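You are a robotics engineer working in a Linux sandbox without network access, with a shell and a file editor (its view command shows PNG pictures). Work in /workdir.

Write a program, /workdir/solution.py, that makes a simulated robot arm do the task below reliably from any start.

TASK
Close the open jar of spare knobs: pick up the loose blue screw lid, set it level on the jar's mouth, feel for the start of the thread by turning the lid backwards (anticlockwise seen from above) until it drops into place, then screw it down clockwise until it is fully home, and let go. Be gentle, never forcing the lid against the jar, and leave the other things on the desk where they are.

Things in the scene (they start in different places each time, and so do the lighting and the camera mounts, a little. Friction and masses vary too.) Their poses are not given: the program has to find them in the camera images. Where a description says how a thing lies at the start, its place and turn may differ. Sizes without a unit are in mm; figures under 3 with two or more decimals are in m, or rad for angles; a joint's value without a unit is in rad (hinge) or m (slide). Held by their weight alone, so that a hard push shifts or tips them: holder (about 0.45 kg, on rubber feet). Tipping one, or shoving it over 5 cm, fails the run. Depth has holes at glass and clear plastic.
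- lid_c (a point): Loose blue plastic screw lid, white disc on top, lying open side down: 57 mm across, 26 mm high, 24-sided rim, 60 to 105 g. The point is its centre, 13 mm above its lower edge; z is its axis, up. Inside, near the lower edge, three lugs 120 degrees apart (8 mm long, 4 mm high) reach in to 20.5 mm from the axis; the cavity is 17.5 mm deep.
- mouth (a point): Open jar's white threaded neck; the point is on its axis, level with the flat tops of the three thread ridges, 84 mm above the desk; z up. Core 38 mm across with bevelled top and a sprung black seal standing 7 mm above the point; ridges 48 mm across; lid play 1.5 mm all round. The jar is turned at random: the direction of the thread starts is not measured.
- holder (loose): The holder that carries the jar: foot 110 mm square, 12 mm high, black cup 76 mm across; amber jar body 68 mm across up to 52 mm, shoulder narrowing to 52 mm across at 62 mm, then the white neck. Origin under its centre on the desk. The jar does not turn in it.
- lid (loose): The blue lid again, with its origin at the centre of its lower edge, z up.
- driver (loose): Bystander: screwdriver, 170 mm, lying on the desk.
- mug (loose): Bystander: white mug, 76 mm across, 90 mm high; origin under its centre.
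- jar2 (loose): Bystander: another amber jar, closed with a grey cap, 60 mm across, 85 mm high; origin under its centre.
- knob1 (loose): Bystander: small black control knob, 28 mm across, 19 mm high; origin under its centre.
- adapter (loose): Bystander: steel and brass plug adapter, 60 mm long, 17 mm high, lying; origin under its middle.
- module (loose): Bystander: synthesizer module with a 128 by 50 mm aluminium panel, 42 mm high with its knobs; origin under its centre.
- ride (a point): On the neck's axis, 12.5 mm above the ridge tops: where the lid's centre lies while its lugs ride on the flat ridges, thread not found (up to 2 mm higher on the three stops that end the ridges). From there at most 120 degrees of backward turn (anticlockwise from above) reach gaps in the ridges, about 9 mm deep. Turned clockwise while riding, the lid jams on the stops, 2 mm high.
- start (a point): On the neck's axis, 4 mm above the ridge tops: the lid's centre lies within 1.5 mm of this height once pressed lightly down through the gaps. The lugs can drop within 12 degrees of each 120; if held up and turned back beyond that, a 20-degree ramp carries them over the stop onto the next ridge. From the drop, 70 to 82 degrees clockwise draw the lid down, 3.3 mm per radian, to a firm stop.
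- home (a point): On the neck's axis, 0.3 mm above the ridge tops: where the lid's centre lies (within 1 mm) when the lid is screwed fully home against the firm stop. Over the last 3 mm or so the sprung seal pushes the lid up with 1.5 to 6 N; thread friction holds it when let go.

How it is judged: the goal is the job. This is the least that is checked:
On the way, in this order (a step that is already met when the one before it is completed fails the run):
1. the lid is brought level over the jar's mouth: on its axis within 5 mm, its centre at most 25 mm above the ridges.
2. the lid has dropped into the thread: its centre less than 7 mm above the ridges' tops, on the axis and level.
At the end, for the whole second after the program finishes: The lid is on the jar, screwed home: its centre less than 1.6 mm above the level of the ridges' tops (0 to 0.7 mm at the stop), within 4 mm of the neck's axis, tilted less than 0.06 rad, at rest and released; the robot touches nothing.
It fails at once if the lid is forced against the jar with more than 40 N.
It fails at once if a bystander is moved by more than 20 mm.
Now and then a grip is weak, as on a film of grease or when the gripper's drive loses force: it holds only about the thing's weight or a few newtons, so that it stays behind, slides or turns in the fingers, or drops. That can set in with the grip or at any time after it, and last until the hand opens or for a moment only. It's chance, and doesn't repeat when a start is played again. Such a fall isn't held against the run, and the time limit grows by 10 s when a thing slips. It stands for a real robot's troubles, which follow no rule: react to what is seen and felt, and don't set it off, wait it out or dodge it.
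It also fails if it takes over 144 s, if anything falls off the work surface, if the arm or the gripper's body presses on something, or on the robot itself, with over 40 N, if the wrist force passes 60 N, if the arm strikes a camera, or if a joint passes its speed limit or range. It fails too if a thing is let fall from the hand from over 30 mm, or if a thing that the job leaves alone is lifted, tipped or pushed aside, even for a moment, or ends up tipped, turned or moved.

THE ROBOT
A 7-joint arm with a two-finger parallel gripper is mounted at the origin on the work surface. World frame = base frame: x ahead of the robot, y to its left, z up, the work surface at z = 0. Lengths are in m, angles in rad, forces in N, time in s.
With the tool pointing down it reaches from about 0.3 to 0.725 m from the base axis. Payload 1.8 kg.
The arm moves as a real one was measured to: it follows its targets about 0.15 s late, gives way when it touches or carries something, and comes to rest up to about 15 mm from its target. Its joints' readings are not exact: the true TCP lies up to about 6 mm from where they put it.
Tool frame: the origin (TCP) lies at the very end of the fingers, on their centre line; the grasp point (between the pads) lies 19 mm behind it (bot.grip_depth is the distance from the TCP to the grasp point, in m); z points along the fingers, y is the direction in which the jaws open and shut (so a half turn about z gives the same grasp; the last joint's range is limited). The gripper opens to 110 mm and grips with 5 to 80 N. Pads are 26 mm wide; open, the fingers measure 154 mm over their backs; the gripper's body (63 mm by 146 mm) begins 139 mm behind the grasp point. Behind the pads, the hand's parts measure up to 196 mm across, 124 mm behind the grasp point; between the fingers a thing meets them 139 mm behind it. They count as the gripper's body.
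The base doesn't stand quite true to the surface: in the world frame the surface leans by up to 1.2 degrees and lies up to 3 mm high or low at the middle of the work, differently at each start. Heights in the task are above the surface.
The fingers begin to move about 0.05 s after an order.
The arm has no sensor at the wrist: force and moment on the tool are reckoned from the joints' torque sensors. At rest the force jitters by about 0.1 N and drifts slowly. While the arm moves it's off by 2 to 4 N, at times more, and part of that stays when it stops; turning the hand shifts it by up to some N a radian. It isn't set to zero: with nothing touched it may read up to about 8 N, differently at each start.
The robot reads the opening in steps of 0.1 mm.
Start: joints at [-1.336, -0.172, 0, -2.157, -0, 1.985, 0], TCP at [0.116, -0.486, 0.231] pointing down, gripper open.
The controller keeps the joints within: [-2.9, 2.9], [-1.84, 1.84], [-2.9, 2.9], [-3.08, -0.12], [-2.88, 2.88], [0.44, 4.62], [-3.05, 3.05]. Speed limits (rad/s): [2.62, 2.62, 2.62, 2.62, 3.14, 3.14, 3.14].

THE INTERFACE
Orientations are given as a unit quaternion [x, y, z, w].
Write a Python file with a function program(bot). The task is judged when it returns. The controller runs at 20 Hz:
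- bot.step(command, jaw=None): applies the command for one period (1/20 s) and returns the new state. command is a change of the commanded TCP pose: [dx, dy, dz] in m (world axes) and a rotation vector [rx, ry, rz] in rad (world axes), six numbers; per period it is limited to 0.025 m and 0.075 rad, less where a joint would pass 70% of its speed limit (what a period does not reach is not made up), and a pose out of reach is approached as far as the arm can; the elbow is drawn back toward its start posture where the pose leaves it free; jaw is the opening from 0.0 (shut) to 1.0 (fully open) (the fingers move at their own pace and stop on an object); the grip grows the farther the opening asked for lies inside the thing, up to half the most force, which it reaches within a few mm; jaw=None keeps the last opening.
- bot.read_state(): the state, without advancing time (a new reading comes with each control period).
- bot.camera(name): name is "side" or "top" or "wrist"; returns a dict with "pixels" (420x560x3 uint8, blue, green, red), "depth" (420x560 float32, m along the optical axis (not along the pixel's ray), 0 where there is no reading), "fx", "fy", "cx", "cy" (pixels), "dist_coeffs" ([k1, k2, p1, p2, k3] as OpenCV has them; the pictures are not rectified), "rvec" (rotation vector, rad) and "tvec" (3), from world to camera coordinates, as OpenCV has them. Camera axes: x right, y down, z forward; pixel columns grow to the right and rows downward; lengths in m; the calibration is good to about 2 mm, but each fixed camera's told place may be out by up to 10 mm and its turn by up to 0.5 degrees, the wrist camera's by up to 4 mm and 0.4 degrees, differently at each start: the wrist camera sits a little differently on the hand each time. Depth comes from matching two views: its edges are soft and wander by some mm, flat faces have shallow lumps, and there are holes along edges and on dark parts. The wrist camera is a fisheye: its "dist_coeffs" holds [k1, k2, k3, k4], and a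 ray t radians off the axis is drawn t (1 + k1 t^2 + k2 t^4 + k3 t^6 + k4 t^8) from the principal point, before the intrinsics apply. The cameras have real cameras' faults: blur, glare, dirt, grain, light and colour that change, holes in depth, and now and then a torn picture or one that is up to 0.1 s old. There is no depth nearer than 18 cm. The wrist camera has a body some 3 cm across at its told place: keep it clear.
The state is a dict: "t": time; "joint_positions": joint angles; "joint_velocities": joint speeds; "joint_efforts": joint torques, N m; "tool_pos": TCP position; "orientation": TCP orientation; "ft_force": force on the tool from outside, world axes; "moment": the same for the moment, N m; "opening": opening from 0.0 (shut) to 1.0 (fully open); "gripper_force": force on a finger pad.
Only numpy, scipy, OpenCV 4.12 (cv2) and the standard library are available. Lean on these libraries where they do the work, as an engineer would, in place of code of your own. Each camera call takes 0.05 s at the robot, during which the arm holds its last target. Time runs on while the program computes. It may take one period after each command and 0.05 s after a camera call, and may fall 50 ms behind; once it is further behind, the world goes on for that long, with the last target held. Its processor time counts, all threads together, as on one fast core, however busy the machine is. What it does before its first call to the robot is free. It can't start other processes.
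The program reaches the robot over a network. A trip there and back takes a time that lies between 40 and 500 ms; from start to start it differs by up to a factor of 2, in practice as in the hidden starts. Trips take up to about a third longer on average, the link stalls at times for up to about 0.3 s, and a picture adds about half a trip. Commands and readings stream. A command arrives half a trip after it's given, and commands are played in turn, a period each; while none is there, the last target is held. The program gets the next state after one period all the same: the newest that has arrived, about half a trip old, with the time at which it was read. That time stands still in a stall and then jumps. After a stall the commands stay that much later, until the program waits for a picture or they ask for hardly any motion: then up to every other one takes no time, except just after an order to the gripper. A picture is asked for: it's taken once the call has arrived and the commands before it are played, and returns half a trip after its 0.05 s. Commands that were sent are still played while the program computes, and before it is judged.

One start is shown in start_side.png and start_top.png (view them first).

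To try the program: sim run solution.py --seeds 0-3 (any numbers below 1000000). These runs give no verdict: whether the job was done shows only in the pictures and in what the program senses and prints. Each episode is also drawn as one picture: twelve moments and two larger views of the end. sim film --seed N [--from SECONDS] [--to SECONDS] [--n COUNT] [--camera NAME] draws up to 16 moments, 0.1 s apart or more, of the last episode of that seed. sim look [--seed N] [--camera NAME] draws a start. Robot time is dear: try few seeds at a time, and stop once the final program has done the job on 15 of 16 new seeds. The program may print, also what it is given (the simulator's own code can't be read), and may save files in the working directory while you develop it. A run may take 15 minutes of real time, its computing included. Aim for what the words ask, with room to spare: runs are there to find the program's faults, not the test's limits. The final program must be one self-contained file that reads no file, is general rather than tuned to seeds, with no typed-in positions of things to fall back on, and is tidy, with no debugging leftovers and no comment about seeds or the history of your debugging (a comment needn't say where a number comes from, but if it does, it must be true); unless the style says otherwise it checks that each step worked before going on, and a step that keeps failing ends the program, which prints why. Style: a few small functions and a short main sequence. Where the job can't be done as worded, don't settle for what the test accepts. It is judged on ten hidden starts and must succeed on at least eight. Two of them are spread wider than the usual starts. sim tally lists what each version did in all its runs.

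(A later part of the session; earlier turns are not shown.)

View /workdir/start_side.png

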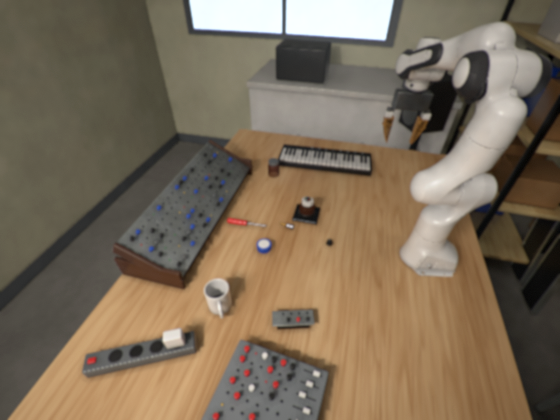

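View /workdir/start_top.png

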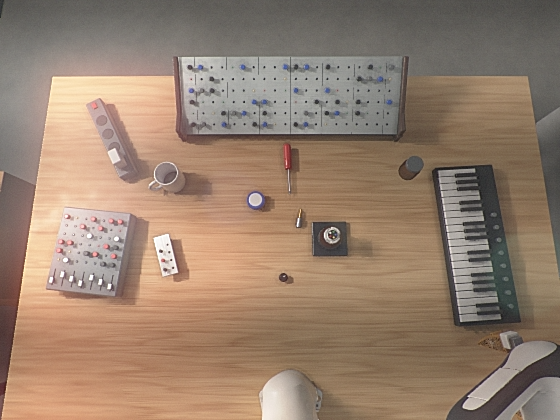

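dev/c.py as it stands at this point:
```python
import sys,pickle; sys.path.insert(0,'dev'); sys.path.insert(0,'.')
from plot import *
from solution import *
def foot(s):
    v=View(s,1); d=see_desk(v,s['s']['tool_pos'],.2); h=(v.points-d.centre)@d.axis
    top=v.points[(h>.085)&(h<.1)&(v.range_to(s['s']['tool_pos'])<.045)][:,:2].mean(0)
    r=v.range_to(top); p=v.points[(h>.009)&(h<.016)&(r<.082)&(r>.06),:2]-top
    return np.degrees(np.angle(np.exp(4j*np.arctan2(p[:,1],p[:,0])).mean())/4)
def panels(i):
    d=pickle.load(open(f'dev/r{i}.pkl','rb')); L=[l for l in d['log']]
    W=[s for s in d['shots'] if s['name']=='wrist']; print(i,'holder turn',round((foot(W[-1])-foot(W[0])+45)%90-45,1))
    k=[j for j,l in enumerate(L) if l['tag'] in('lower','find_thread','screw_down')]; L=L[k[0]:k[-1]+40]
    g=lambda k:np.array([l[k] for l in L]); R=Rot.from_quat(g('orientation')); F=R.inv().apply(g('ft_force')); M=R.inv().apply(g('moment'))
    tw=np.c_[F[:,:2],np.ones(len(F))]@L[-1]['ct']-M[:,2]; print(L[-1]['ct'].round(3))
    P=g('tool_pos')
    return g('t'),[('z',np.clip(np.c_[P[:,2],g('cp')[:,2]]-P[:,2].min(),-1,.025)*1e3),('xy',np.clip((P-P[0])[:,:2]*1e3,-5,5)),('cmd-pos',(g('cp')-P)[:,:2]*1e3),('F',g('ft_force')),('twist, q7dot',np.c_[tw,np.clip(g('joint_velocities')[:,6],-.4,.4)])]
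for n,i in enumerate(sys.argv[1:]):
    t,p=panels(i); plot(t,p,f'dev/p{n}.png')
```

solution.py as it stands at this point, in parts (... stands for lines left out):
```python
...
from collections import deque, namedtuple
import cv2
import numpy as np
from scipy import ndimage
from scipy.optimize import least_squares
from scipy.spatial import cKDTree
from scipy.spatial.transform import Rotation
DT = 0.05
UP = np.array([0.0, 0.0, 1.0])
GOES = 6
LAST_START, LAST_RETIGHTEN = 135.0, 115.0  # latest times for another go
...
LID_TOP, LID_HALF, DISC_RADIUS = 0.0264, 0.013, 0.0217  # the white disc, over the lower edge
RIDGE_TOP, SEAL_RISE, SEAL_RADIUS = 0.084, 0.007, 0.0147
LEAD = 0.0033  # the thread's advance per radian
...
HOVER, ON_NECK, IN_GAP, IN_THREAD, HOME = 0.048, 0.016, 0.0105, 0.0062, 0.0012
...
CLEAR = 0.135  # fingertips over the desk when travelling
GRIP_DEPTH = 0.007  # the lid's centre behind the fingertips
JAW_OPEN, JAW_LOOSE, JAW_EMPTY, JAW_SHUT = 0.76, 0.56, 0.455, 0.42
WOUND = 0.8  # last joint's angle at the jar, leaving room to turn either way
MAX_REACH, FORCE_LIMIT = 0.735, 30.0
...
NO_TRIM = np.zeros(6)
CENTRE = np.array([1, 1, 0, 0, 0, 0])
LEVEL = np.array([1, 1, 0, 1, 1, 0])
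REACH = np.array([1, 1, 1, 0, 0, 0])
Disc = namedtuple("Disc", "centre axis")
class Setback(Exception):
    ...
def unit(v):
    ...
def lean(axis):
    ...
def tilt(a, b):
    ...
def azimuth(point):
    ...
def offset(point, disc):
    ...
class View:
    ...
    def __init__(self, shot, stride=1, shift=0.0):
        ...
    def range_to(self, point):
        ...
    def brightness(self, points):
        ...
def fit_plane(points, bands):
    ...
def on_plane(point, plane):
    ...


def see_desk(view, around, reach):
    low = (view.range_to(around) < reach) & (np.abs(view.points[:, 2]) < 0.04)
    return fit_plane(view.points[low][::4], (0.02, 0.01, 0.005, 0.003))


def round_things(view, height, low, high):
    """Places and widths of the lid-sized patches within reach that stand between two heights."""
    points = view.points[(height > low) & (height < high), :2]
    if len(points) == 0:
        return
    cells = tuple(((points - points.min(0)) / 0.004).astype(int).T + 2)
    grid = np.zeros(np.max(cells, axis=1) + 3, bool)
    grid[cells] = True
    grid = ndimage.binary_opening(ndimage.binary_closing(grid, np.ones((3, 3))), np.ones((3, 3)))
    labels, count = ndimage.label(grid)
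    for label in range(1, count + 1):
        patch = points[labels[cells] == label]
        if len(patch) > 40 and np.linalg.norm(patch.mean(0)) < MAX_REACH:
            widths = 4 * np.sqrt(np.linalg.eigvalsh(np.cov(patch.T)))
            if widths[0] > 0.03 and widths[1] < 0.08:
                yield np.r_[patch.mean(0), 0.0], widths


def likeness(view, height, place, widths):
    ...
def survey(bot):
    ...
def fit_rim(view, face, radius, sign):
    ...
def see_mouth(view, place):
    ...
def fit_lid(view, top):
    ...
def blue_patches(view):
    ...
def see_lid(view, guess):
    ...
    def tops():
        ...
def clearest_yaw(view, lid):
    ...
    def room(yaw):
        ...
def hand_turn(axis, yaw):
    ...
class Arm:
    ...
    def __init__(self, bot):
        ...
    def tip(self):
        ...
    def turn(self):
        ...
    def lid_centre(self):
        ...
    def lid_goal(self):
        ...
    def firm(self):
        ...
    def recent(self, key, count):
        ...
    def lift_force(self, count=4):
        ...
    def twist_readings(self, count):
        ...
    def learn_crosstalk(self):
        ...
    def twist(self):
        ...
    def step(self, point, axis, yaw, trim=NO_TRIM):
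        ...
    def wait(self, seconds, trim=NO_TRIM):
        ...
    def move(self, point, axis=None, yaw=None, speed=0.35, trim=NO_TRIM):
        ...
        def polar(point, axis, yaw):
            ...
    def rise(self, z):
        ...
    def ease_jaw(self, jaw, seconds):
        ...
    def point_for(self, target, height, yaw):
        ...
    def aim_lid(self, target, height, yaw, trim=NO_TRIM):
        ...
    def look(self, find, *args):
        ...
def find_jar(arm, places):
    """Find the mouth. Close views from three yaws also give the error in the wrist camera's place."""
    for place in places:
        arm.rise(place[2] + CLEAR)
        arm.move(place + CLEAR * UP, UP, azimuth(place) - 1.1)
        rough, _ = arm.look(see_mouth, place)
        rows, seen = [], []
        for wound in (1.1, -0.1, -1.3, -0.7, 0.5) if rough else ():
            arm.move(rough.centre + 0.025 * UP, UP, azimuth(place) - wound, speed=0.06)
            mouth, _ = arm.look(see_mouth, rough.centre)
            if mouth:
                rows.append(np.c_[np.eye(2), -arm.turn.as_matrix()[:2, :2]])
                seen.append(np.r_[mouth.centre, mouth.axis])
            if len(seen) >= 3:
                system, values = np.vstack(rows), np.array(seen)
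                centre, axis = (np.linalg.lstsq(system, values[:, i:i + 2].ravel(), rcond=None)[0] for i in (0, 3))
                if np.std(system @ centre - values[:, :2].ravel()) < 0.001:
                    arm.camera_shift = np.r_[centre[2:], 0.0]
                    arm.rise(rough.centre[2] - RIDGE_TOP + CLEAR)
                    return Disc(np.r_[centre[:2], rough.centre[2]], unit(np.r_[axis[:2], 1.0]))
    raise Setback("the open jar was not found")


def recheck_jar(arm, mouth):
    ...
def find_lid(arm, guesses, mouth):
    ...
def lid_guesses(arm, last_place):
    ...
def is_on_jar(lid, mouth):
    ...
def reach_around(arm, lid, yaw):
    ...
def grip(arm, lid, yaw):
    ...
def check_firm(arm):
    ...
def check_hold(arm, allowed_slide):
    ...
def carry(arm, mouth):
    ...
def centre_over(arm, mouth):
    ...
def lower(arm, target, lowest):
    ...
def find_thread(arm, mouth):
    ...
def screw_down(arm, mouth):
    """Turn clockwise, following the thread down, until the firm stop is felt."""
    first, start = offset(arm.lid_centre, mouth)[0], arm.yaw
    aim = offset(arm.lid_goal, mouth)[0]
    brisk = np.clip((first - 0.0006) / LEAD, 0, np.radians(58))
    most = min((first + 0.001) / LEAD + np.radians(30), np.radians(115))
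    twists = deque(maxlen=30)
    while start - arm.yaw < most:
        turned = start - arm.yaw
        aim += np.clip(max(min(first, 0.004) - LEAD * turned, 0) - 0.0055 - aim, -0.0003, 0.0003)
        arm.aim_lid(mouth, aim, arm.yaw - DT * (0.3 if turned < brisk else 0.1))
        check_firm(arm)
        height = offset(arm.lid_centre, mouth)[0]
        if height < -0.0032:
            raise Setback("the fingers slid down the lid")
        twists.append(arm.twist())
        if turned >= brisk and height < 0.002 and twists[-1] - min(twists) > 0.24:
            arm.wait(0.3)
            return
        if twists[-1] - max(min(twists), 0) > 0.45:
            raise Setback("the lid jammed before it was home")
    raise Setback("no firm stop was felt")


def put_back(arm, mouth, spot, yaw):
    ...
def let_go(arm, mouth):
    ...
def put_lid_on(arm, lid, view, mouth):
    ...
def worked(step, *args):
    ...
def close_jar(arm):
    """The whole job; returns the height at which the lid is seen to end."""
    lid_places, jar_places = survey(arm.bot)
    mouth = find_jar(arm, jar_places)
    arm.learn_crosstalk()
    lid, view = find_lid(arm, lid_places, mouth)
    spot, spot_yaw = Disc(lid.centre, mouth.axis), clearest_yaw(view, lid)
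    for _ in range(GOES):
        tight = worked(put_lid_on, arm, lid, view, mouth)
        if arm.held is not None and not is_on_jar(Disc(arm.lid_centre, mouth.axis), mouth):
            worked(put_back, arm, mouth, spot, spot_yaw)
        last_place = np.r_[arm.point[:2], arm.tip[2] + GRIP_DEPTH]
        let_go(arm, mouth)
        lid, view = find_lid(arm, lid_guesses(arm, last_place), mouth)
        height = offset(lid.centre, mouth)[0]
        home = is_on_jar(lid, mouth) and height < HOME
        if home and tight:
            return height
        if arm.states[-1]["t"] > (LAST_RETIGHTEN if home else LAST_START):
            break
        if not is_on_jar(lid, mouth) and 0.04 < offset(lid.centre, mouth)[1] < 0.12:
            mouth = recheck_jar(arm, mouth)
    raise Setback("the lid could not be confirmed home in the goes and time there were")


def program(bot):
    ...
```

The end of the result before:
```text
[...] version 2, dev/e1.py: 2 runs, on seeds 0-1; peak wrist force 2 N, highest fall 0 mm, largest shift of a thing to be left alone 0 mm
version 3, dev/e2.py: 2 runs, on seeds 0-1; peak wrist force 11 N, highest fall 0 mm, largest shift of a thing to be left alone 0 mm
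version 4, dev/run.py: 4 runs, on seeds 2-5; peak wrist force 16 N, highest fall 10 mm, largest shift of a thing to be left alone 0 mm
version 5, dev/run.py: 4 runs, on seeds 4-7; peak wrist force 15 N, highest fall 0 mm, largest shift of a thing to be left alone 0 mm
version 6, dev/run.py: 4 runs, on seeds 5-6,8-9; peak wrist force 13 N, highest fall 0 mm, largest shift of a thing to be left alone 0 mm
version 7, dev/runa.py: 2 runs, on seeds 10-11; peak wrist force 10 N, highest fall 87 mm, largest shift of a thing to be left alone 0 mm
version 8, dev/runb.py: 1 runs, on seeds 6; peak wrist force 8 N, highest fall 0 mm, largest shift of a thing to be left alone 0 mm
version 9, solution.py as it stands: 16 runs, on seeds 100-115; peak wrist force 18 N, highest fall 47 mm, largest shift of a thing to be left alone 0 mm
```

```bash
cd /workdir; sim film --seed 115 --from 24 --to 31 --n 16 --camera wrist; cat solution.py dev/wrap.txt > dev/run.py; sim run dev/run.py --seeds 109,114; python3 dev/c.py 15 16; python3 - <<'E'
import cv2,numpy as np
ims=[cv2.imread(f'/workdir/pics/film_{31 if s<108 else 39}_{s}.png') for s in range(100,116)]
T=[cv2.resize(i[675:,:600],(400,300)) for i in ims]
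cv2.imwrite('/workdir/dev/o.png',np.vstack([np.hstack(T[k:k+4]) for k in range(0,16,4)]))
E
```

View /workdir/pics/part_3_115.png

View /workdir/dev/p0.png

View /workdir/dev/p1.png

View /workdir/dev/o.png

```text
picture: /workdir/pics/part_3_115.png
seed 109: ran (132.44 s, 0.17 s of it while the program computed)
  peaks (forces smoothed over 0.04 s; joint_speed as a share of its limit): {'wrist_N': 9.48, 'joint_speed': 0.35}
  printed:
      13.7 find_jar [ 462.7 -179.8   90.5] [-8.6 33.9] shift [-1.7 -3.8  0. ]
      17.2 find_lid rel [-45.9 459.9 -63.3] tilt 0.015
      25.5 grip  held [-0.1 -0.  -6.7] rel [-47.6 461.1 -63.6] dyaw -2 tw -0.09
      31.7 carry  held [-0.7 -0.3 -6.5] rel [ 9.3 -4.6 41.8] dyaw -101 tw 0.04
      37.2 centre_over  held [-0.7 -0.3 -6.5] rel [-1.1  0.7 23.1] dyaw 5 tw -0.01
      41.9 lower  held [-0.7 -0.3 -6.5] rel [ 0.2  0.4 12. ] dyaw 0 tw -0.17
      45.3 find_thread  held [-0.6 -0.3 -6.7] rel [0.4 1.5 4.4] dyaw 9 tw -0.34
      53.1 screw_down  held [-0.6 -0.3 -6.7] rel [1.2 1.7 0.2] dyaw -82 tw 0.63
      56.6 let_go 
      57.8 find_lid rel [0.7 0.4 1.4] tilt 0.008
      66.5 grip  held [ 0.   0.  -7.2] rel [0.9 0.8 1.4] dyaw 69 tw -0.04
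      67.9 screw_down  held [ 0.   0.  -7.2] rel [0.9 0.4 1.2] dyaw -15 tw 0.34
      71.3 let_go 
      72.5 find_lid rel [ 0.7 -0.4  1.3] tilt 0.012
      80.1 grip  held [-0.5  0.  -7.3] rel [1.  0.1 1.3] dyaw 15 tw -0.06
      81.3 screw_down  held [-0.5  0.  -7.3] rel [ 1.1 -0.4  1. ] dyaw -13 tw 0.29
      84.7 let_go 
      85.8 find_lid rel [ 0.8 -1.4  1.3] tilt 0.012
    The grip is weak: opening to grip again.
      95.8 grip  held [-0.4  0.  -7.4] rel [ 1.1 -0.8  1.2] dyaw 13 tw -0.16
      97.1 screw_down  held [-0.4  0.  -7.4] rel [ 1.1 -1.4  1. ] dyaw -14 tw 0.26
      100.4 let_go 
      101.6 find_lid rel [ 0.7 -2.3  1.3] tilt 0.014
    The grip is weak: opening to grip again.
      111.5 grip  held [-0.   0.  -7.4] rel [ 1.2 -1.8  1.2] dyaw 14 tw -0.01
      112.9 screw_down  held [-0.   0.  -7.4] rel [ 1.4 -1.8  0.9] dyaw -13 tw 0.46
      116.3 let_go 
      117.5 find_lid rel [ 1.2 -2.5  1.3] tilt 0.009
      125.0 grip  held [-0.5  0.  -7.4] rel [ 1.4 -2.1  1.3] dyaw 13 tw -0.19
      126.3 screw_down  held [-0.5  0.  -7.4] rel [ 1.5 -2.2  1. ] dyaw -13 tw 0.35
      129.6 let_go 
      130.8 find_lid rel [ 1.2 -3.   1.2] tilt 0.011
    The lid is screwed home, its centre 1.2 mm over the ridges.
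    file 16 shots 21
seed 114: ran (63.35 s, 0.23 s of it while the program computed)
  peaks (forces smoothed over 0.04 s; joint_speed as a share of its limit): {'wrist_N': 11.38, 'joint_speed': 0.42}
  printed:
      13.8 find_jar [ 423.1 -124.    82.4] [-12.5  27.1] shift [0.2 0.1 0. ]
      16.5 find_lid rel [ 13.4 137.  -68.8] tilt 0.005
    The grip is weak: opening to grip again.
      27.5 grip  held [-0.2 -0.  -6.7] rel [ 12.9 139.9 -69.2] dyaw -29 tw -0.00
      31.6 carry  held [-1.2 -0.5 -6.4] rel [ 6.1 -0.2 44.4] dyaw -34 tw -0.01
      36.2 centre_over  held [-1.2 -0.5 -6.4] rel [ 0.  -0.5 26.1] dyaw 5 tw 0.01
      40.9 lower  held [-1.2 -0.5 -6.4] rel [ 0.7  0.4 12.2] dyaw 0 tw -0.19
      48.7 find_thread  held [-0.8 -0.4 -6.6] rel [-0.1  0.6  3.7] dyaw 51 tw 0.00
      57.1 screw_down  held [-0.8 -0.4 -6.6] rel [ 0.9  1.4 -0.3] dyaw -83 tw 0.39
      60.5 let_go 
      61.7 find_lid rel [ 1.  -0.   1.2] tilt 0.005
    The lid is screwed home, its centre 1.2 mm over the ridges.
    file 15 shots 11
seed 109 drawn, picture: /workdir/pics/film_41_109.png
seed 114 drawn, picture: /workdir/pics/film_41_114.png
2 run
15 holder turn -2.6
[ 0.048 -0.111  0.002]
16 holder turn -41.6
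[0.171 0.069 0.001]
```

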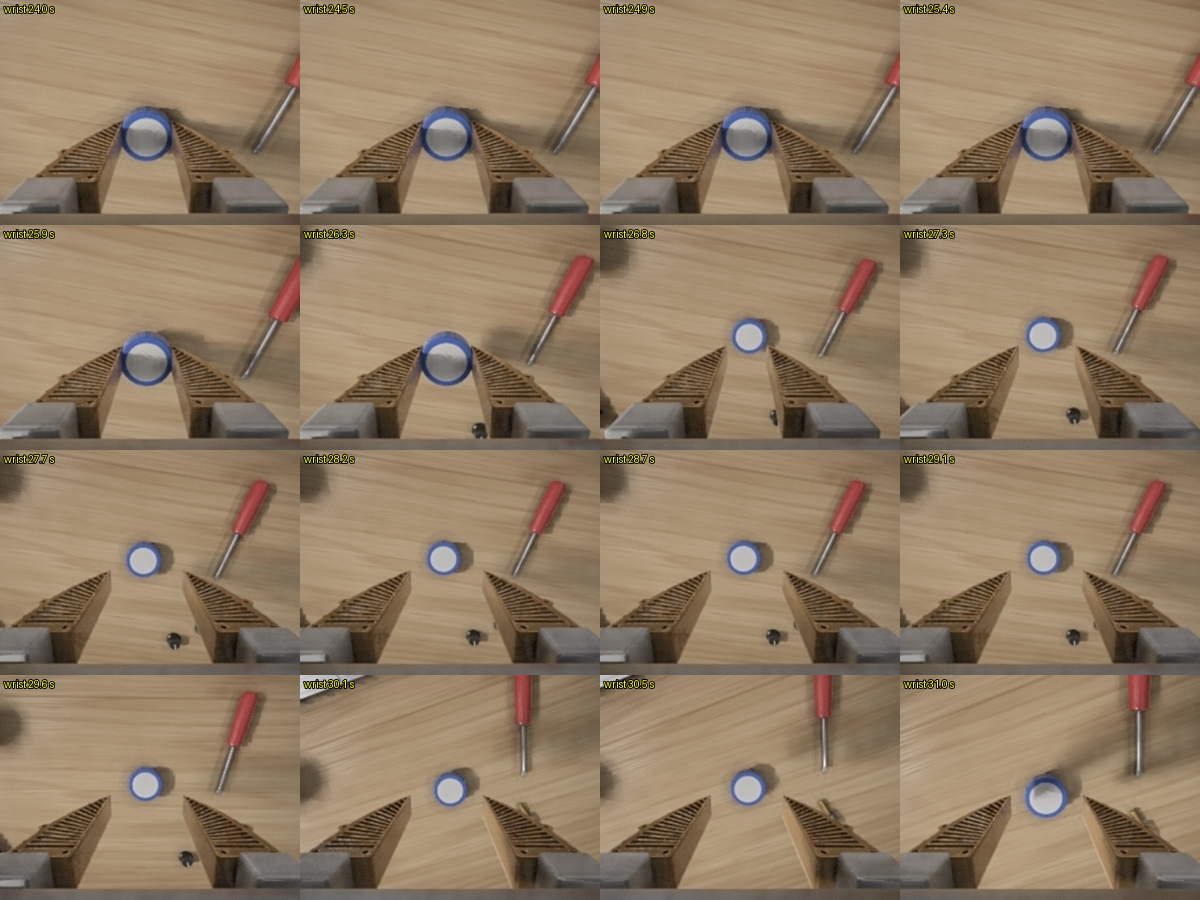

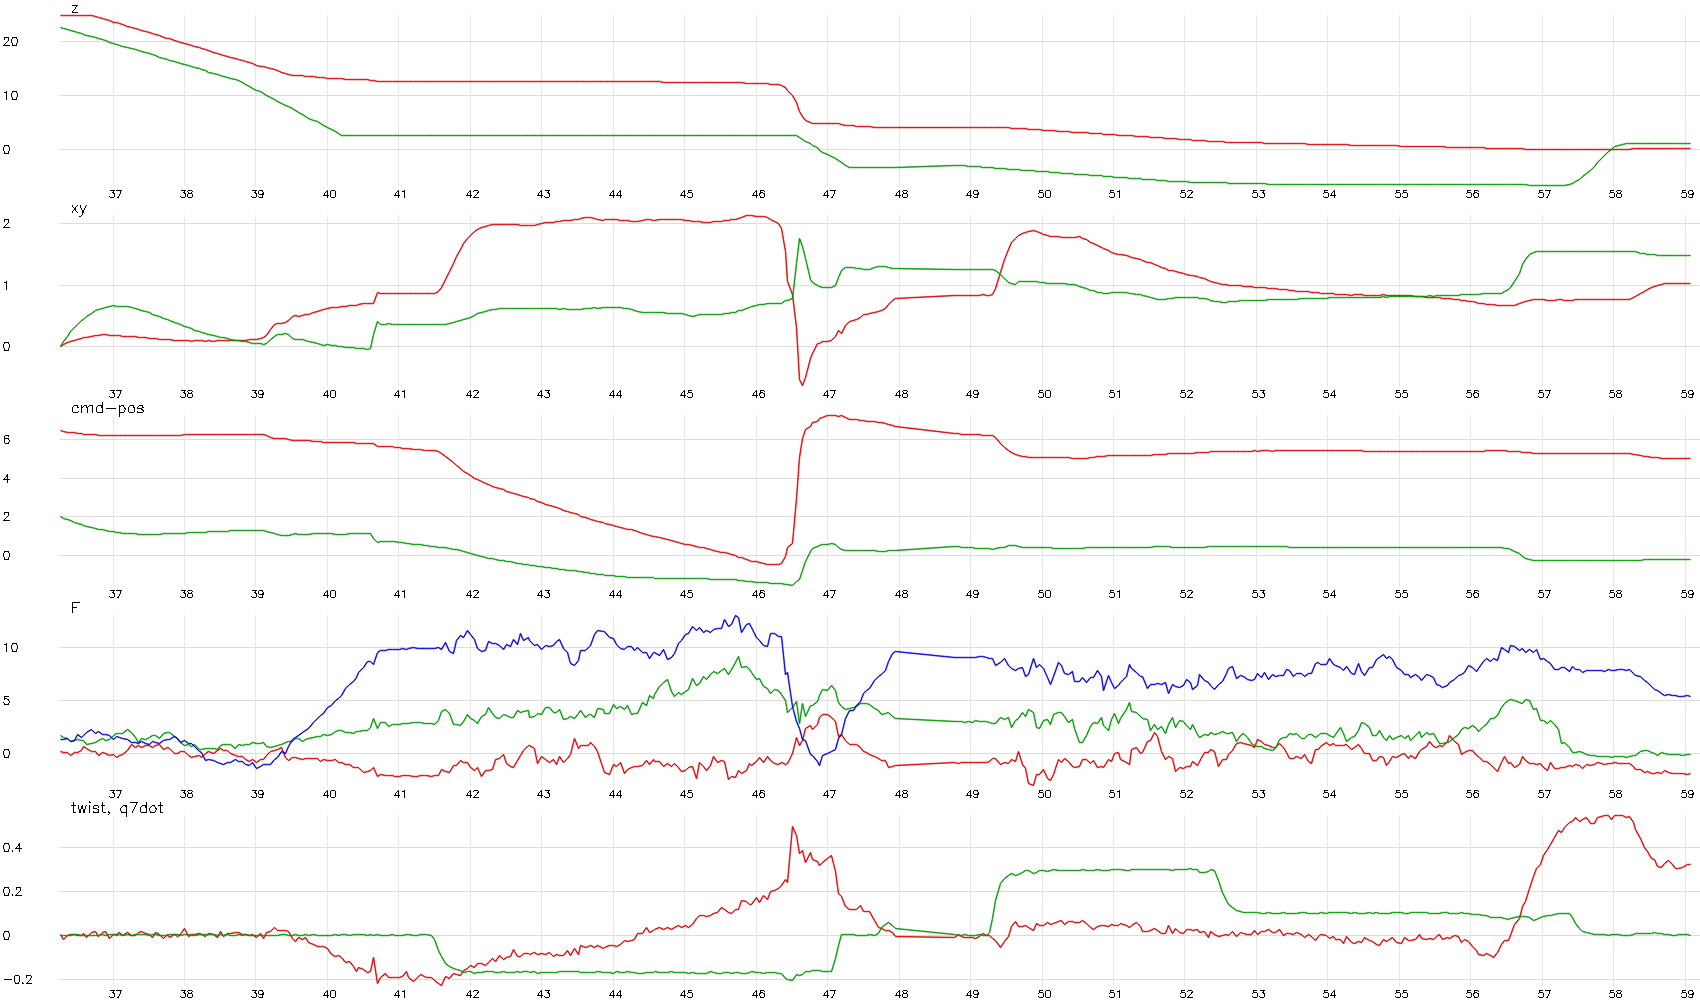

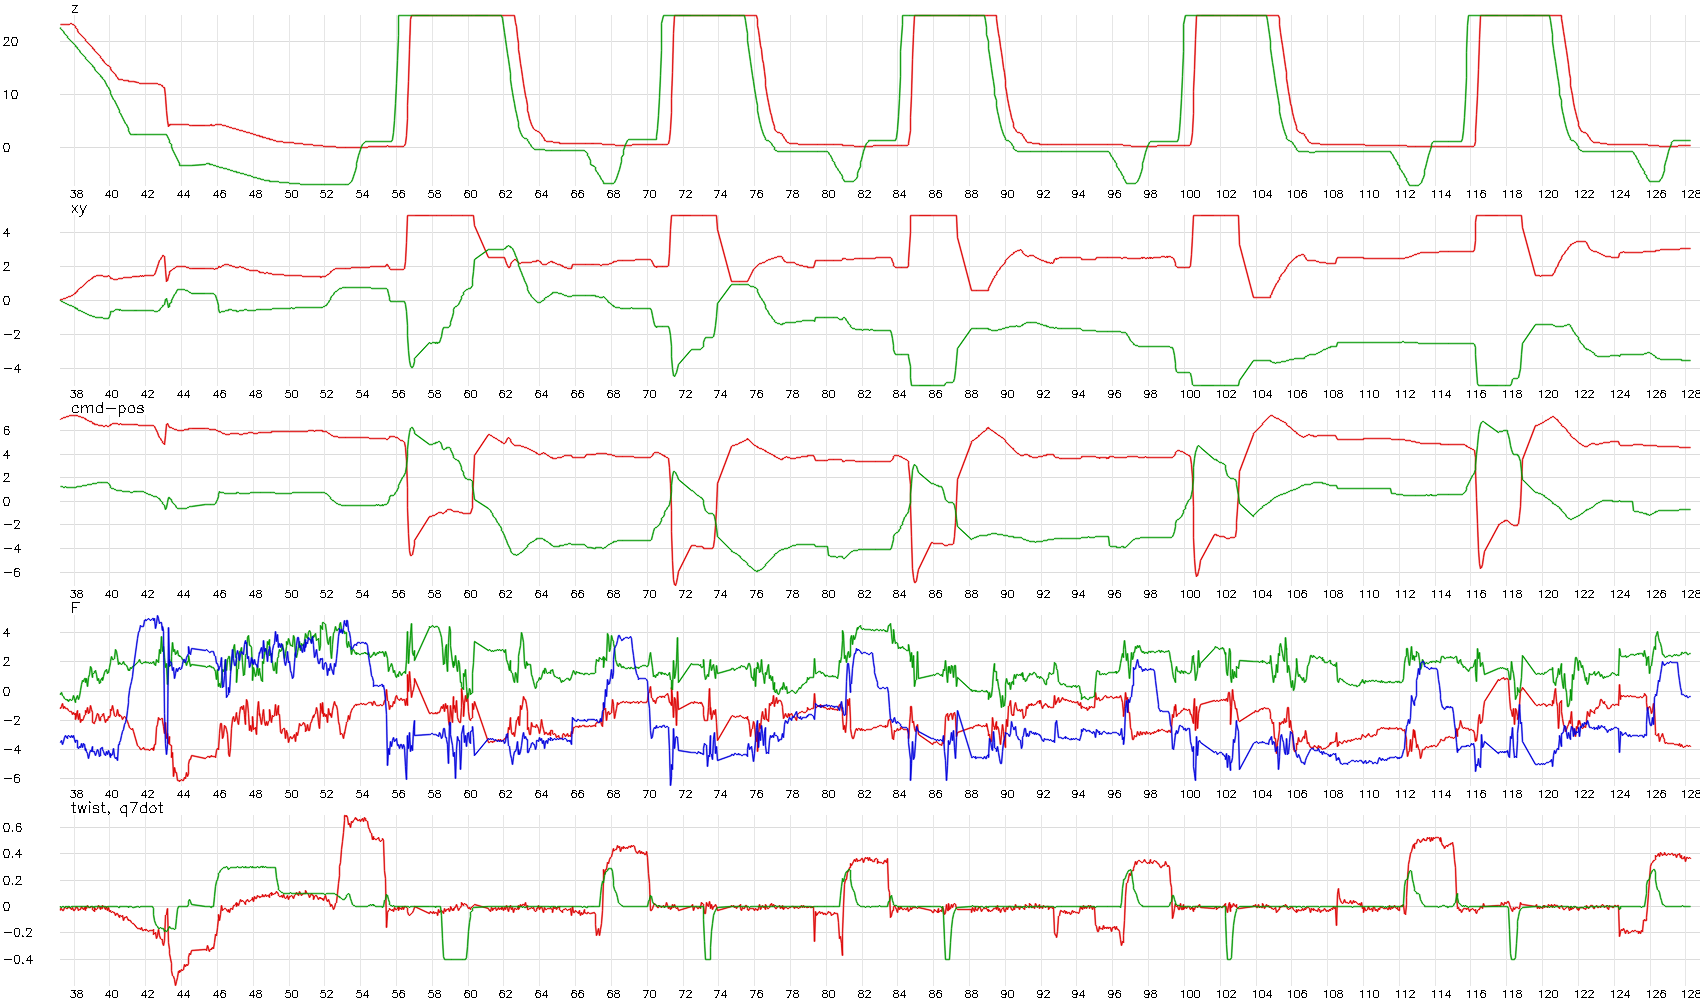

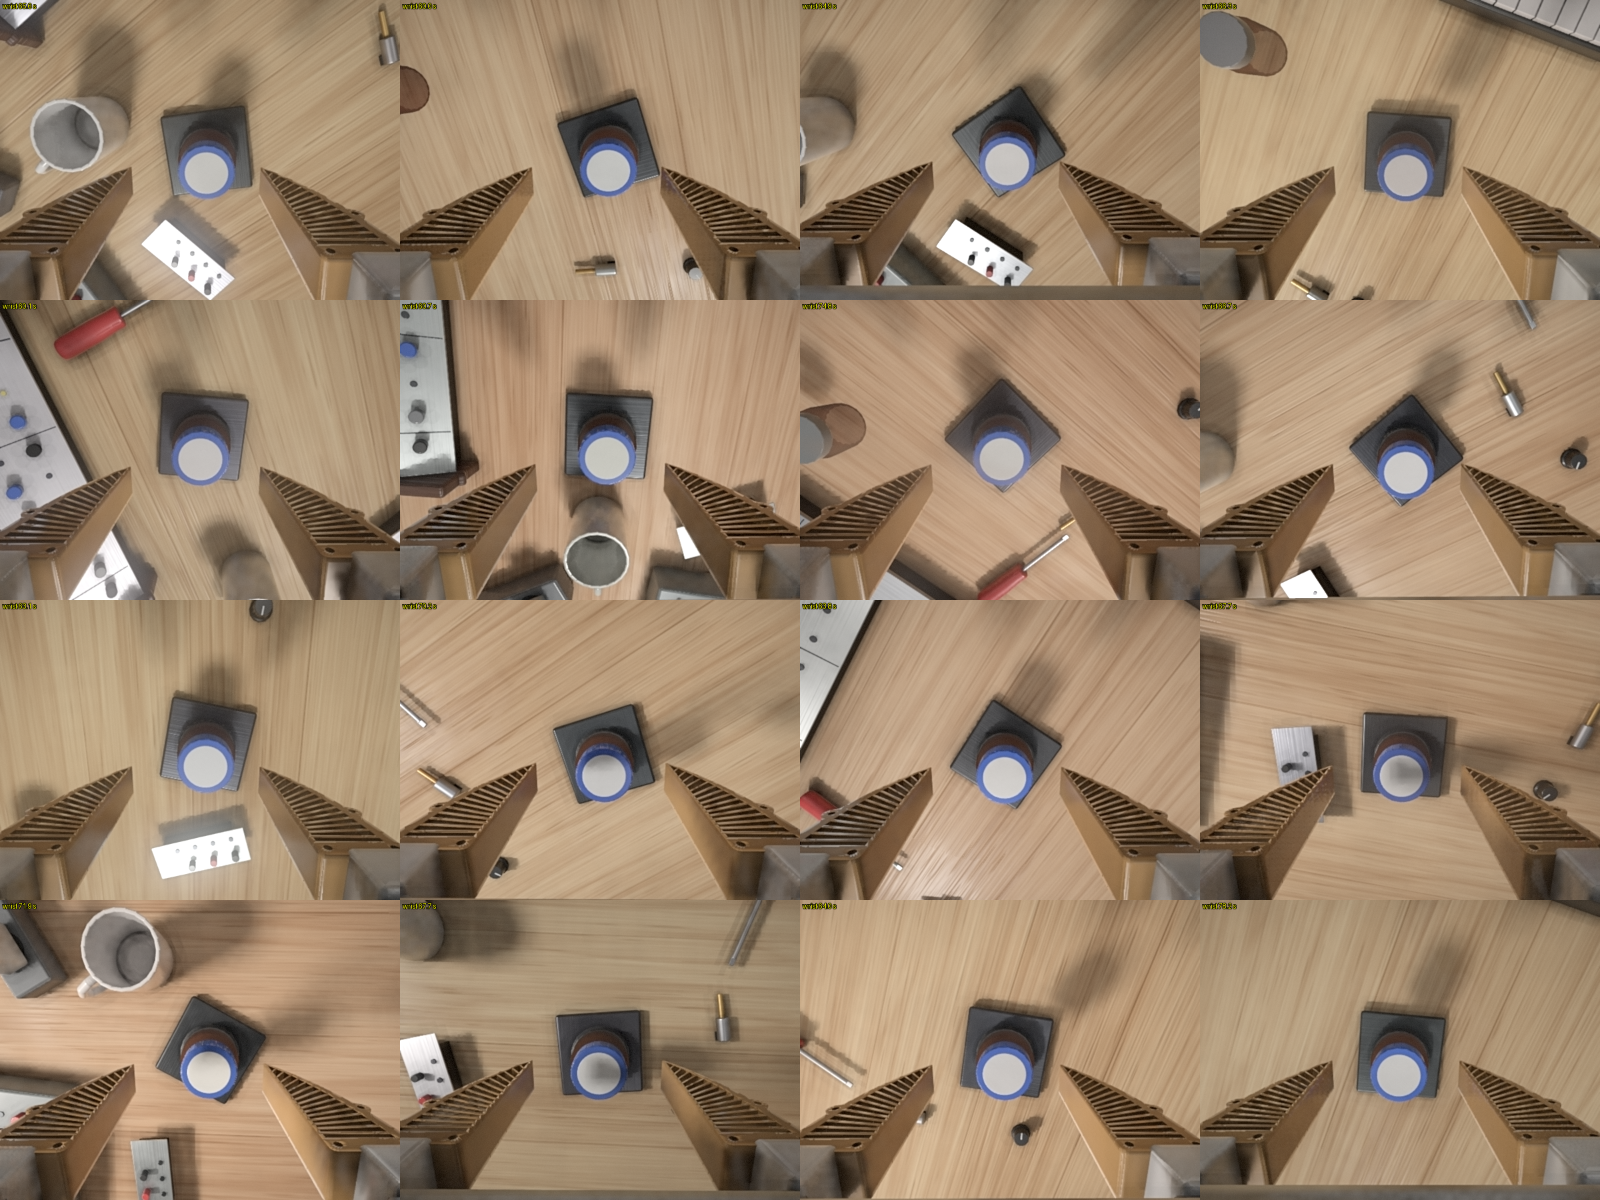

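```bash
cd /workdir; python3 - <<'E'
import sys,pickle,glob; sys.path.insert(0,'/workdir')
from solution import *
np.set_printoptions(precision=2,suppress=True,linewidth=220)
for i in (0,1,3,4,5,6,7,8,9,10,11,12,13,14,15,16):
    sh=[s for s in pickle.load(open(f'dev/r{i}.pkl','rb'))['shots'] if s['name']=='wrist']
    def rel(v,c):
        d=see_desk(v,c,.2); h=(v.points-d.centre)@d.axis; r=v.range_to(c)
        return (c-d.centre)@d.axis*1e3, np.median(h[(r>.042)&(r<.053)&(abs(h-.012)<.004)])*1e3
    M=[];
    for s in sh:
        if s['tag']=='find_jar':
            v=View(s,2); m=see_mouth(v,s['s']['tool_pos']); M.append([m.centre[2]*1e3,*rel(v,m.centre)])
    M=np.array(M); s=sh[-1]; v=View(s,2); l=see_lid(v,s['s']['tool_pos']-[0,0,.04]); a,f=rel(v,l.centre)
    s=[s for s in sh if s['tag']=='find_lid'][0]; v0=View(s,2); l0=see_lid(v0,s['s']['tool_pos']-[0,0,.12]); d=see_desk(v0,l0.centre,.2)
    print(i,'mouth z',M[:,0]-M[0,0],'over desk',M[:,1],'foot',M[:,2].mean().round(2),'| lid world %.2f desk %.2f foot %.2f on desk %.2f'%(l.centre[2]*1e3-M[0,0],a-84,f,(l0.centre-d.centre)@d.axis*1e3))
E
```

```text
0 mouth z [0.   0.04 0.09] over desk [84.5  84.6  84.75] foot 12.43 | lid world 0.62 desk 1.47 foot 12.45 on desk 13.30
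1 mouth z [ 0.   -0.16 -0.19] over desk [84.33 84.2  84.19] foot 12.38 | lid world 0.60 desk 0.97 foot 12.43 on desk 13.11
3 mouth z [0.   0.03 0.21] over desk [84.6  84.62 84.72] foot 12.44 | lid world 0.80 desk 1.47 foot 12.43 on desk 13.33
4 mouth z [ 0.    0.02 -0.15 -0.1 ] over desk [84.35 84.49 84.3  84.29] foot 12.32 | lid world 0.51 desk 1.06 foot 12.40 on desk 13.12
5 mouth z [ 0.   -0.33 -0.29 -0.38] over desk [83.64 83.65 83.76 83.67] foot 12.31 | lid world 0.71 desk 0.48 foot 12.25 on desk 12.94
6 mouth z [ 0.   -0.13 -0.17 -0.26] over desk [84.3  84.36 84.37 84.28] foot 12.39 | lid world 0.55 desk 1.16 foot 12.50 on desk 13.09
7 mouth z [ 0.   -0.25 -0.2  -0.17] over desk [84.64 84.55 84.6  84.56] foot 12.4 | lid world 0.82 desk 1.49 foot 12.40 on desk 13.19
8 mouth z [ 0.   -0.36 -0.39 -0.34] over desk [83.85 83.78 83.74 83.8 ] foot 12.23 | lid world 0.71 desk 0.52 foot 12.31 on desk 12.85
9 mouth z [ 0.   -0.11 -0.05 -0.1 ] over desk [84.56 84.59 84.66 84.5 ] foot 12.4 | lid world 0.89 desk 1.43 foot 12.34 on desk 13.23
10 mouth z [ 0.   -0.13 -0.17 -0.26] over desk [84.3  84.36 84.37 84.28] foot 12.39 | lid world 0.54 desk 1.16 foot 12.37 on desk 13.08
11 mouth z [ 0.   -0.18 -0.01 -0.12] over desk [84.05 84.06 84.19 84.05] foot 12.26 | lid world 0.68 desk 0.82 foot 12.31 on desk 13.03
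12 mouth z [ 0.   -0.04  0.13 -0.04] over desk [84.25 84.4  84.48 84.29] foot 12.36 | lid world 0.70 desk 1.15 foot 12.47 on desk 13.06
13 mouth z [ 0.   -0.26 -0.21 -0.28] over desk [84.19 84.35 84.38 84.26] foot 12.35 | lid world 0.50 desk 1.06 foot 12.37 on desk 13.01
14 mouth z [ 0.   -0.13 -0.17 -0.26] over desk [84.3  84.36 84.37 84.28] foot 12.39 | lid world 0.54 desk 1.22 foot 12.41 on desk 13.08
15 mouth z [0.   0.05 0.13 0.11] over desk [84.09 84.13 84.16 84.16] foot 12.32 | lid world 1.17 desk 0.98 foot 12.33 on desk 13.13
16 mouth z [ 0.    0.08 -0.04  0.25] over desk [84.34 84.36 84.29 84.58] foot 12.37 | lid world 1.27 desk 1.34 foot 12.46 on desk 13.22
```

```bash
cd /workdir; python3 - <<'E'
s=open('solution.py').read()
def rep(a,b):
    global s
    assert s.count(a)==1,(s.count(a),a); s=s.replace(a,b)
rep('''def round_things(''','''def over_desk(view, point):
    """A point's height over the desk in the same picture, which the arm's errors do not affect."""
    desk = see_desk(view, point, 0.2)
    return np.inf if desk is None else offset(point, desk)[0]


def round_things(''')
rep('''    """Find the mouth. Close views from three yaws also give the error in the wrist camera's place."""
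''','''    """The mouth and its height over the desk. Three yaws also give the error in the camera's place."""
''')
rep("mouth, _ = arm.look(see_mouth, rough.centre)","mouth, view = arm.look(see_mouth, rough.centre)")
rep("seen.append(np.r_[mouth.centre, mouth.axis])","seen.append(np.r_[mouth.centre, mouth.axis, over_desk(view, mouth.centre)])")
rep('''                    return Disc(np.r_[centre[:2], rough.centre[2]], unit(np.r_[axis[:2], 1.0]))
''','''                    mouth = Disc(np.r_[centre[:2], rough.centre[2]], unit(np.r_[axis[:2], 1.0]))
                    return mouth, np.median(values[:, 6])
''')
rep("    mouth = find_jar(arm, jar_places)","    mouth, ridge_top = find_jar(arm, jar_places)")
rep("    for _ in range(GOES):\n        tight = worked(put_lid_on, arm, lid, view, mouth)\n","    stops_felt = 0\n    for _ in range(GOES):\n        tight = worked(put_lid_on, arm, lid, view, mouth)\n        stops_felt += tight\n")
rep("        height = offset(lid.centre, mouth)[0]\n        home","        height = over_desk(view, lid.centre) - ridge_top\n        home")
rep('''            return height
''','''            return height
        if stops_felt == 3:
            raise Setback(f"the lid keeps stopping {1000 * height:.1f} mm over the ridges")
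''')
rep("(first - 0.0006) / LEAD","(first - 0.0009) / LEAD")
open('solution.py','w').write(s)
E
sim run solution.py --seeds 109,200-206
```

```text
seed 109: ran (70.98 s)
  peaks (forces smoothed over 0.04 s; joint_speed as a share of its limit): {'wrist_N': 18.53, 'joint_speed': 0.35}
  printed:
    The lid is screwed home, its centre 0.9 mm over the ridges.
seed 200: ran (68.85 s, 0.09 s of it while the program computed)
  peaks (forces smoothed over 0.04 s; joint_speed as a share of its limit): {'wrist_N': 10.67, 'joint_speed': 0.34}
  printed:
    The lid is screwed home, its centre 0.8 mm over the ridges.
seed 201: ran (71.33 s)
  peaks (forces smoothed over 0.04 s; joint_speed as a share of its limit): {'wrist_N': 10.77, 'joint_speed': 0.34}
  printed:
    The lid is screwed home, its centre 0.7 mm over the ridges.
seed 202: ran (64.81 s)
  peaks (forces smoothed over 0.04 s; joint_speed as a share of its limit): {'wrist_N': 12.2, 'joint_speed': 0.35}
  printed:
    The lid is screwed home, its centre 0.7 mm over the ridges.
seed 203: ran (74.23 s)
  peaks (forces smoothed over 0.04 s; joint_speed as a share of its limit): {'wrist_N': 12.66, 'joint_speed': 0.34}
  printed:
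    The lid is screwed home, its centre 0.7 mm over the ridges.
seed 204: ran (72.52 s)
  peaks (forces smoothed over 0.04 s; joint_speed as a share of its limit): {'wrist_N': 12.97, 'joint_speed': 0.35}
  printed:
    The lid is screwed home, its centre 0.7 mm over the ridges.
seed 205: ran (79.23 s)
  peaks (forces smoothed over 0.04 s; joint_speed as a share of its limit): {'wrist_N': 11.12, 'joint_speed': 0.34}
  printed:
    The grip is weak: opening to grip again.
    The grip is weak: opening to grip again.
    Setback: the lid has moved in the fingers.
    The lid is screwed home, its centre 0.8 mm over the ridges.
seed 206: ran (69.39 s)
  peaks (forces smoothed over 0.04 s; joint_speed as a share of its limit): {'wrist_N': 12.98, 'joint_speed': 0.34}
  printed:
    The lid is screwed home, its centre 0.8 mm over the ridges.
seed 109 drawn, picture: /workdir/pics/film_49_109.png
seed 200 drawn, picture: /workdir/pics/film_49_200.png
seed 201 drawn, picture: /workdir/pics/film_49_201.png
seed 202 drawn, picture: /workdir/pics/film_49_202.png
seed 203 drawn, picture: /workdir/pics/film_49_203.png
seed 204 drawn, picture: /workdir/pics/film_49_204.png
seed 205 drawn, picture: /workdir/pics/film_49_205.png
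seed 206 drawn, picture: /workdir/pics/film_49_206.png
8 run
```

```bash
cd /workdir; sim run solution.py --seeds 207-215 | grep -v drawn; sim tally | tail -2; python3 - <<'E'
import cv2,numpy as np,glob
ims=[cv2.imread(glob.glob(f'/workdir/pics/film_*_{s}.png')[0]) for s in range(200,216)]
T=[cv2.resize(i[675:,:600],(400,300)) for i in ims]
cv2.imwrite('/workdir/dev/o.png',np.vstack([np.hstack(T[k:k+4]) for k in range(0,16,4)]))
E
sed -n '1,50p' solution.py; tail -55 solution.py; wc -l solution.py
```

View /workdir/dev/o.png

```text
seed 207: ran (67.63 s, 0.05 s of it while the program computed)
  peaks (forces smoothed over 0.04 s; joint_speed as a share of its limit): {'wrist_N': 8.59, 'joint_speed': 0.34}
  printed:
    The lid is screwed home, its centre 0.7 mm over the ridges.
seed 208: ran (65.55 s, 0.05 s of it while the program computed)
  peaks (forces smoothed over 0.04 s; joint_speed as a share of its limit): {'wrist_N': 7.75, 'joint_speed': 0.35}
  printed:
    The lid is screwed home, its centre 0.7 mm over the ridges.
seed 209: ran (56.11 s, 0.07 s of it while the program computed)
  peaks (forces smoothed over 0.04 s; joint_speed as a share of its limit): {'wrist_N': 6.14, 'joint_speed': 0.34}
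  printed:
    The lid is screwed home, its centre 0.7 mm over the ridges.
seed 210: ran (63.28 s, 0.05 s of it while the program computed)
  peaks (forces smoothed over 0.04 s; joint_speed as a share of its limit): {'wrist_N': 10.77, 'joint_speed': 0.35}
  printed:
    The lid is screwed home, its centre 0.7 mm over the ridges.
seed 211: ran (68.43 s)
  peaks (forces smoothed over 0.04 s; joint_speed as a share of its limit): {'wrist_N': 9.25, 'joint_speed': 0.34}
  printed:
    The lid is screwed home, its centre 0.8 mm over the ridges.
seed 212: ran (61.71 s)
  peaks (forces smoothed over 0.04 s; joint_speed as a share of its limit): {'wrist_N': 9.74, 'joint_speed': 0.39}
  printed:
    The lid is screwed home, its centre 0.8 mm over the ridges.
seed 213: ran (65.62 s)
  peaks (forces smoothed over 0.04 s; joint_speed as a share of its limit): {'wrist_N': 12.82, 'joint_speed': 0.34}
  printed:
    The lid is screwed home, its centre 0.7 mm over the ridges.
seed 214: ran (70.0 s)
  peaks (forces smoothed over 0.04 s; joint_speed as a share of its limit): {'wrist_N': 14.84, 'joint_speed': 0.34}
  printed:
    The lid is screwed home, its centre 0.8 mm over the ridges.
seed 215: ran (72.11 s)
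  peaks (forces smoothed over 0.04 s; joint_speed as a share of its limit): {'wrist_N': 12.93, 'joint_speed': 0.34}
  printed:
    The lid is screwed home, its centre 0.7 mm over the ridges.
9 run
version 10, dev/run.py: 2 runs, on seeds 109,114; peak wrist force 11 N, highest fall 0 mm, largest shift of a thing to be left alone 0 mm
version 11, solution.py as it stands: 17 runs, on seeds 109,200-215; peak wrist force 18 N, highest fall 0 mm, largest shift of a thing to be left alone 0 mm
"""Screw the loose blue lid onto the open jar.

The fixed cameras give rough places and the wrist camera exact ones. The arm is soft (about
1 N/mm), so the lid is pressed by aiming a few mm below where it rests. After every go the hand
lets go and looks at the lid, and the next go starts from wherever it lies. Units: m, rad, N, s.
"""
from collections import deque, namedtuple

import cv2
import numpy as np
from scipy import ndimage
from scipy.optimize import least_squares
from scipy.spatial import cKDTree
from scipy.spatial.transform import Rotation

DT = 0.05
UP = np.array([0.0, 0.0, 1.0])
GOES = 6
LAST_START, LAST_RETIGHTEN = 135.0, 115.0  # latest times for another go

# Sizes
LID_TOP, LID_HALF, DISC_RADIUS = 0.0264, 0.013, 0.0217  # the white disc, over the lower edge
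RIDGE_TOP, SEAL_RISE, SEAL_RADIUS = 0.084, 0.007, 0.0147
LEAD = 0.0033  # the thread's advance per radian

# Heights of the lid's centre over the ridges
HOVER, ON_NECK, IN_GAP, IN_THREAD, HOME = 0.048, 0.016, 0.0105, 0.0062, 0.0012

# The hand
CLEAR = 0.135  # fingertips over the desk when travelling
GRIP_DEPTH = 0.007  # the lid's centre behind the fingertips
JAW_OPEN, JAW_LOOSE, JAW_EMPTY, JAW_SHUT = 0.76, 0.56, 0.455, 0.42
WOUND = 0.8  # last joint's angle at the jar, leaving room to turn either way
MAX_REACH, FORCE_LIMIT = 0.735, 30.0

# Integral gains (1/s) on the errors in x, y, z and in the turns about them
NO_TRIM = np.zeros(6)
CENTRE = np.array([1, 1, 0, 0, 0, 0])
LEVEL = np.array([1, 1, 0, 1, 1, 0])
REACH = np.array([1, 1, 1, 0, 0, 0])

Disc = namedtuple("Disc", "centre axis")


class Setback(Exception):
    """A step did not work."""


def unit(v):
    return v / np.linalg.norm(v)
            return screw_down(arm, mouth)
    else:
        level = tilt(lid.axis, mouth.axis) < 0.06
        grip(arm, Disc(lid.centre, mouth.axis) if level else lid, clearest_yaw(view, lid))
        carry(arm, mouth)
        centre_over(arm, mouth)
    find_thread(arm, mouth)
    screw_down(arm, mouth)


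def worked(step, *args):
    """Whether a step went through; says why if it did not."""
    try:
        step(*args)
        return True
    except Setback as setback:
        print(f"Setback: {setback}.")
        return False


def close_jar(arm):
    """The whole job; returns the height at which the lid is seen to end."""
    lid_places, jar_places = survey(arm.bot)
    mouth, ridge_top = find_jar(arm, jar_places)
    arm.learn_crosstalk()
    lid, view = find_lid(arm, lid_places, mouth)
    spot, spot_yaw = Disc(lid.centre, mouth.axis), clearest_yaw(view, lid)
    stops_felt = 0
    for _ in range(GOES):
        tight = worked(put_lid_on, arm, lid, view, mouth)
        stops_felt += tight
        if arm.held is not None and not is_on_jar(Disc(arm.lid_centre, mouth.axis), mouth):
            worked(put_back, arm, mouth, spot, spot_yaw)
        last_place = np.r_[arm.point[:2], arm.tip[2] + GRIP_DEPTH]
        let_go(arm, mouth)
        lid, view = find_lid(arm, lid_guesses(arm, last_place), mouth)
        height = over_desk(view, lid.centre) - ridge_top
        home = is_on_jar(lid, mouth) and height < HOME
        if home and tight:
            return height
        if stops_felt == 3:
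            raise Setback(f"the lid keeps stopping {1000 * height:.1f} mm over the ridges")
        if arm.states[-1]["t"] > (LAST_RETIGHTEN if home else LAST_START):
            break
        if not is_on_jar(lid, mouth) and 0.04 < offset(lid.centre, mouth)[1] < 0.12:
            mouth = recheck_jar(arm, mouth)
    raise Setback("the lid could not be confirmed home in the goes and time there were")


def program(bot):
    try:
        height = close_jar(Arm(bot))
        print(f"The lid is screwed home, its centre {1000 * height:.1f} mm over the ridges.")
    except Setback as setback:
        print(f"Gave up: {setback}.")
677 solution.py
```

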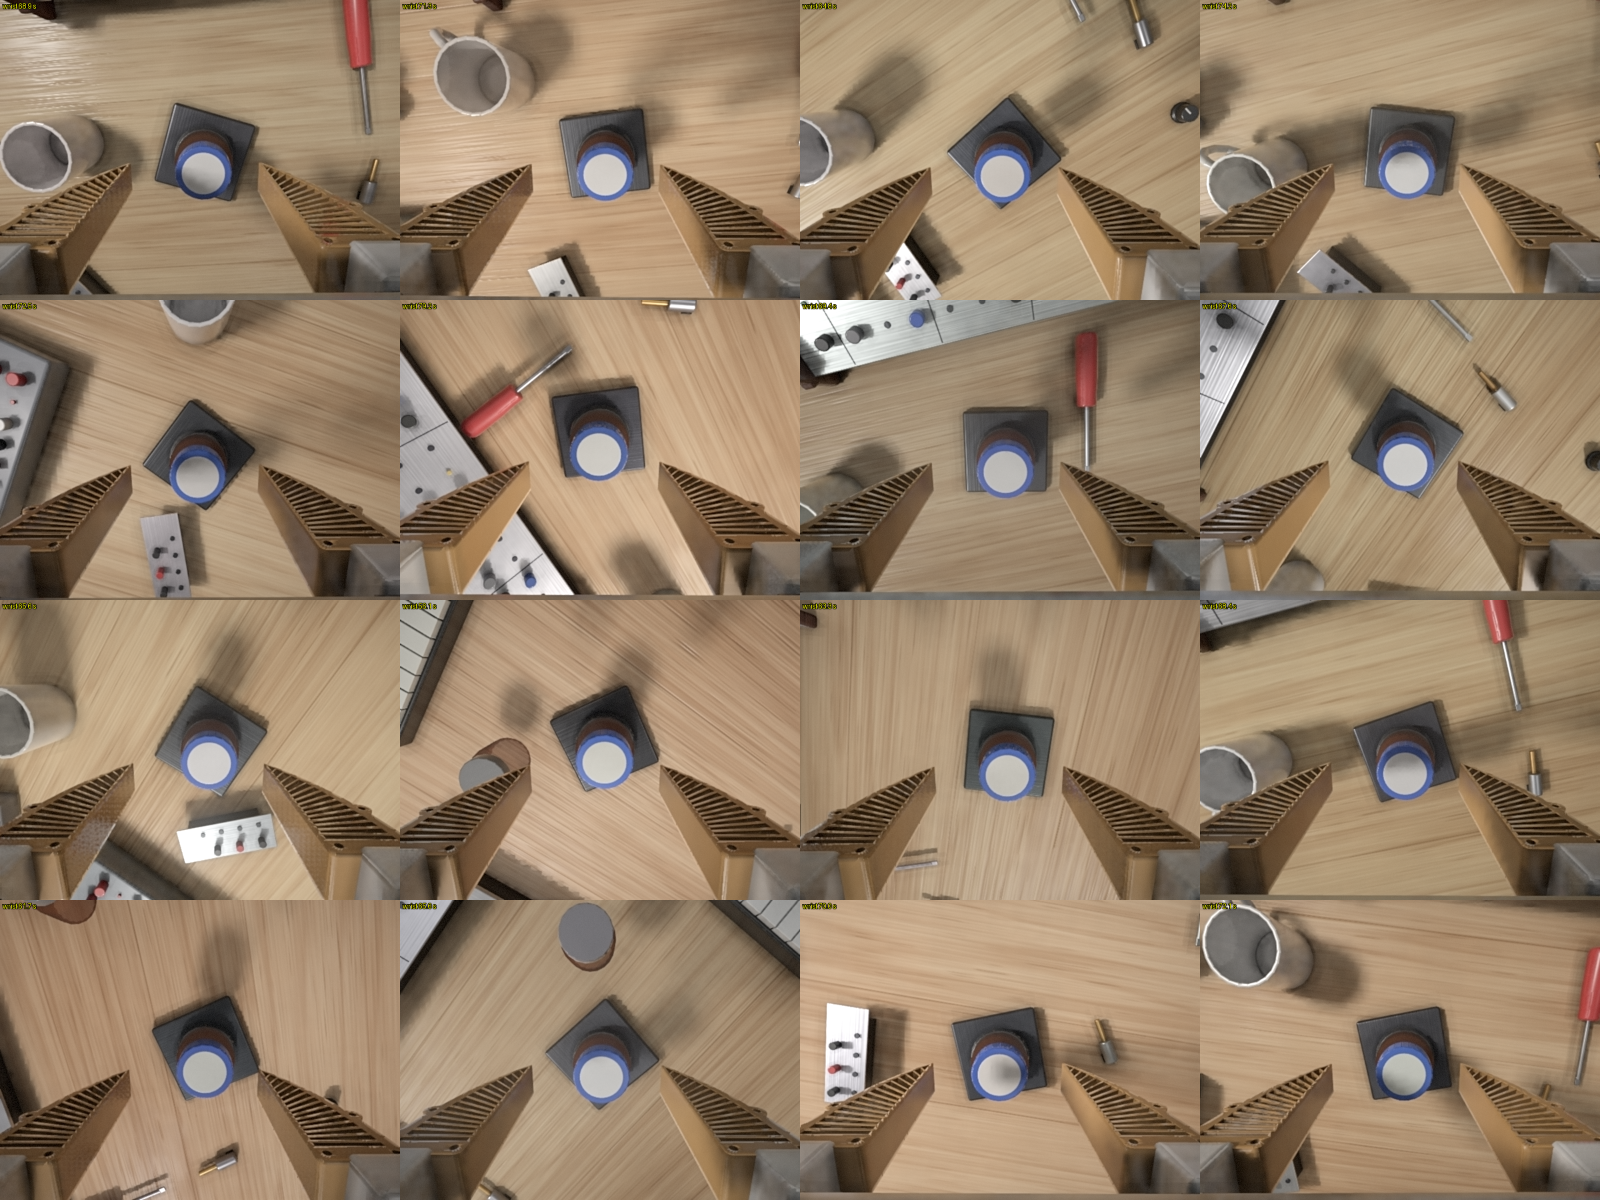

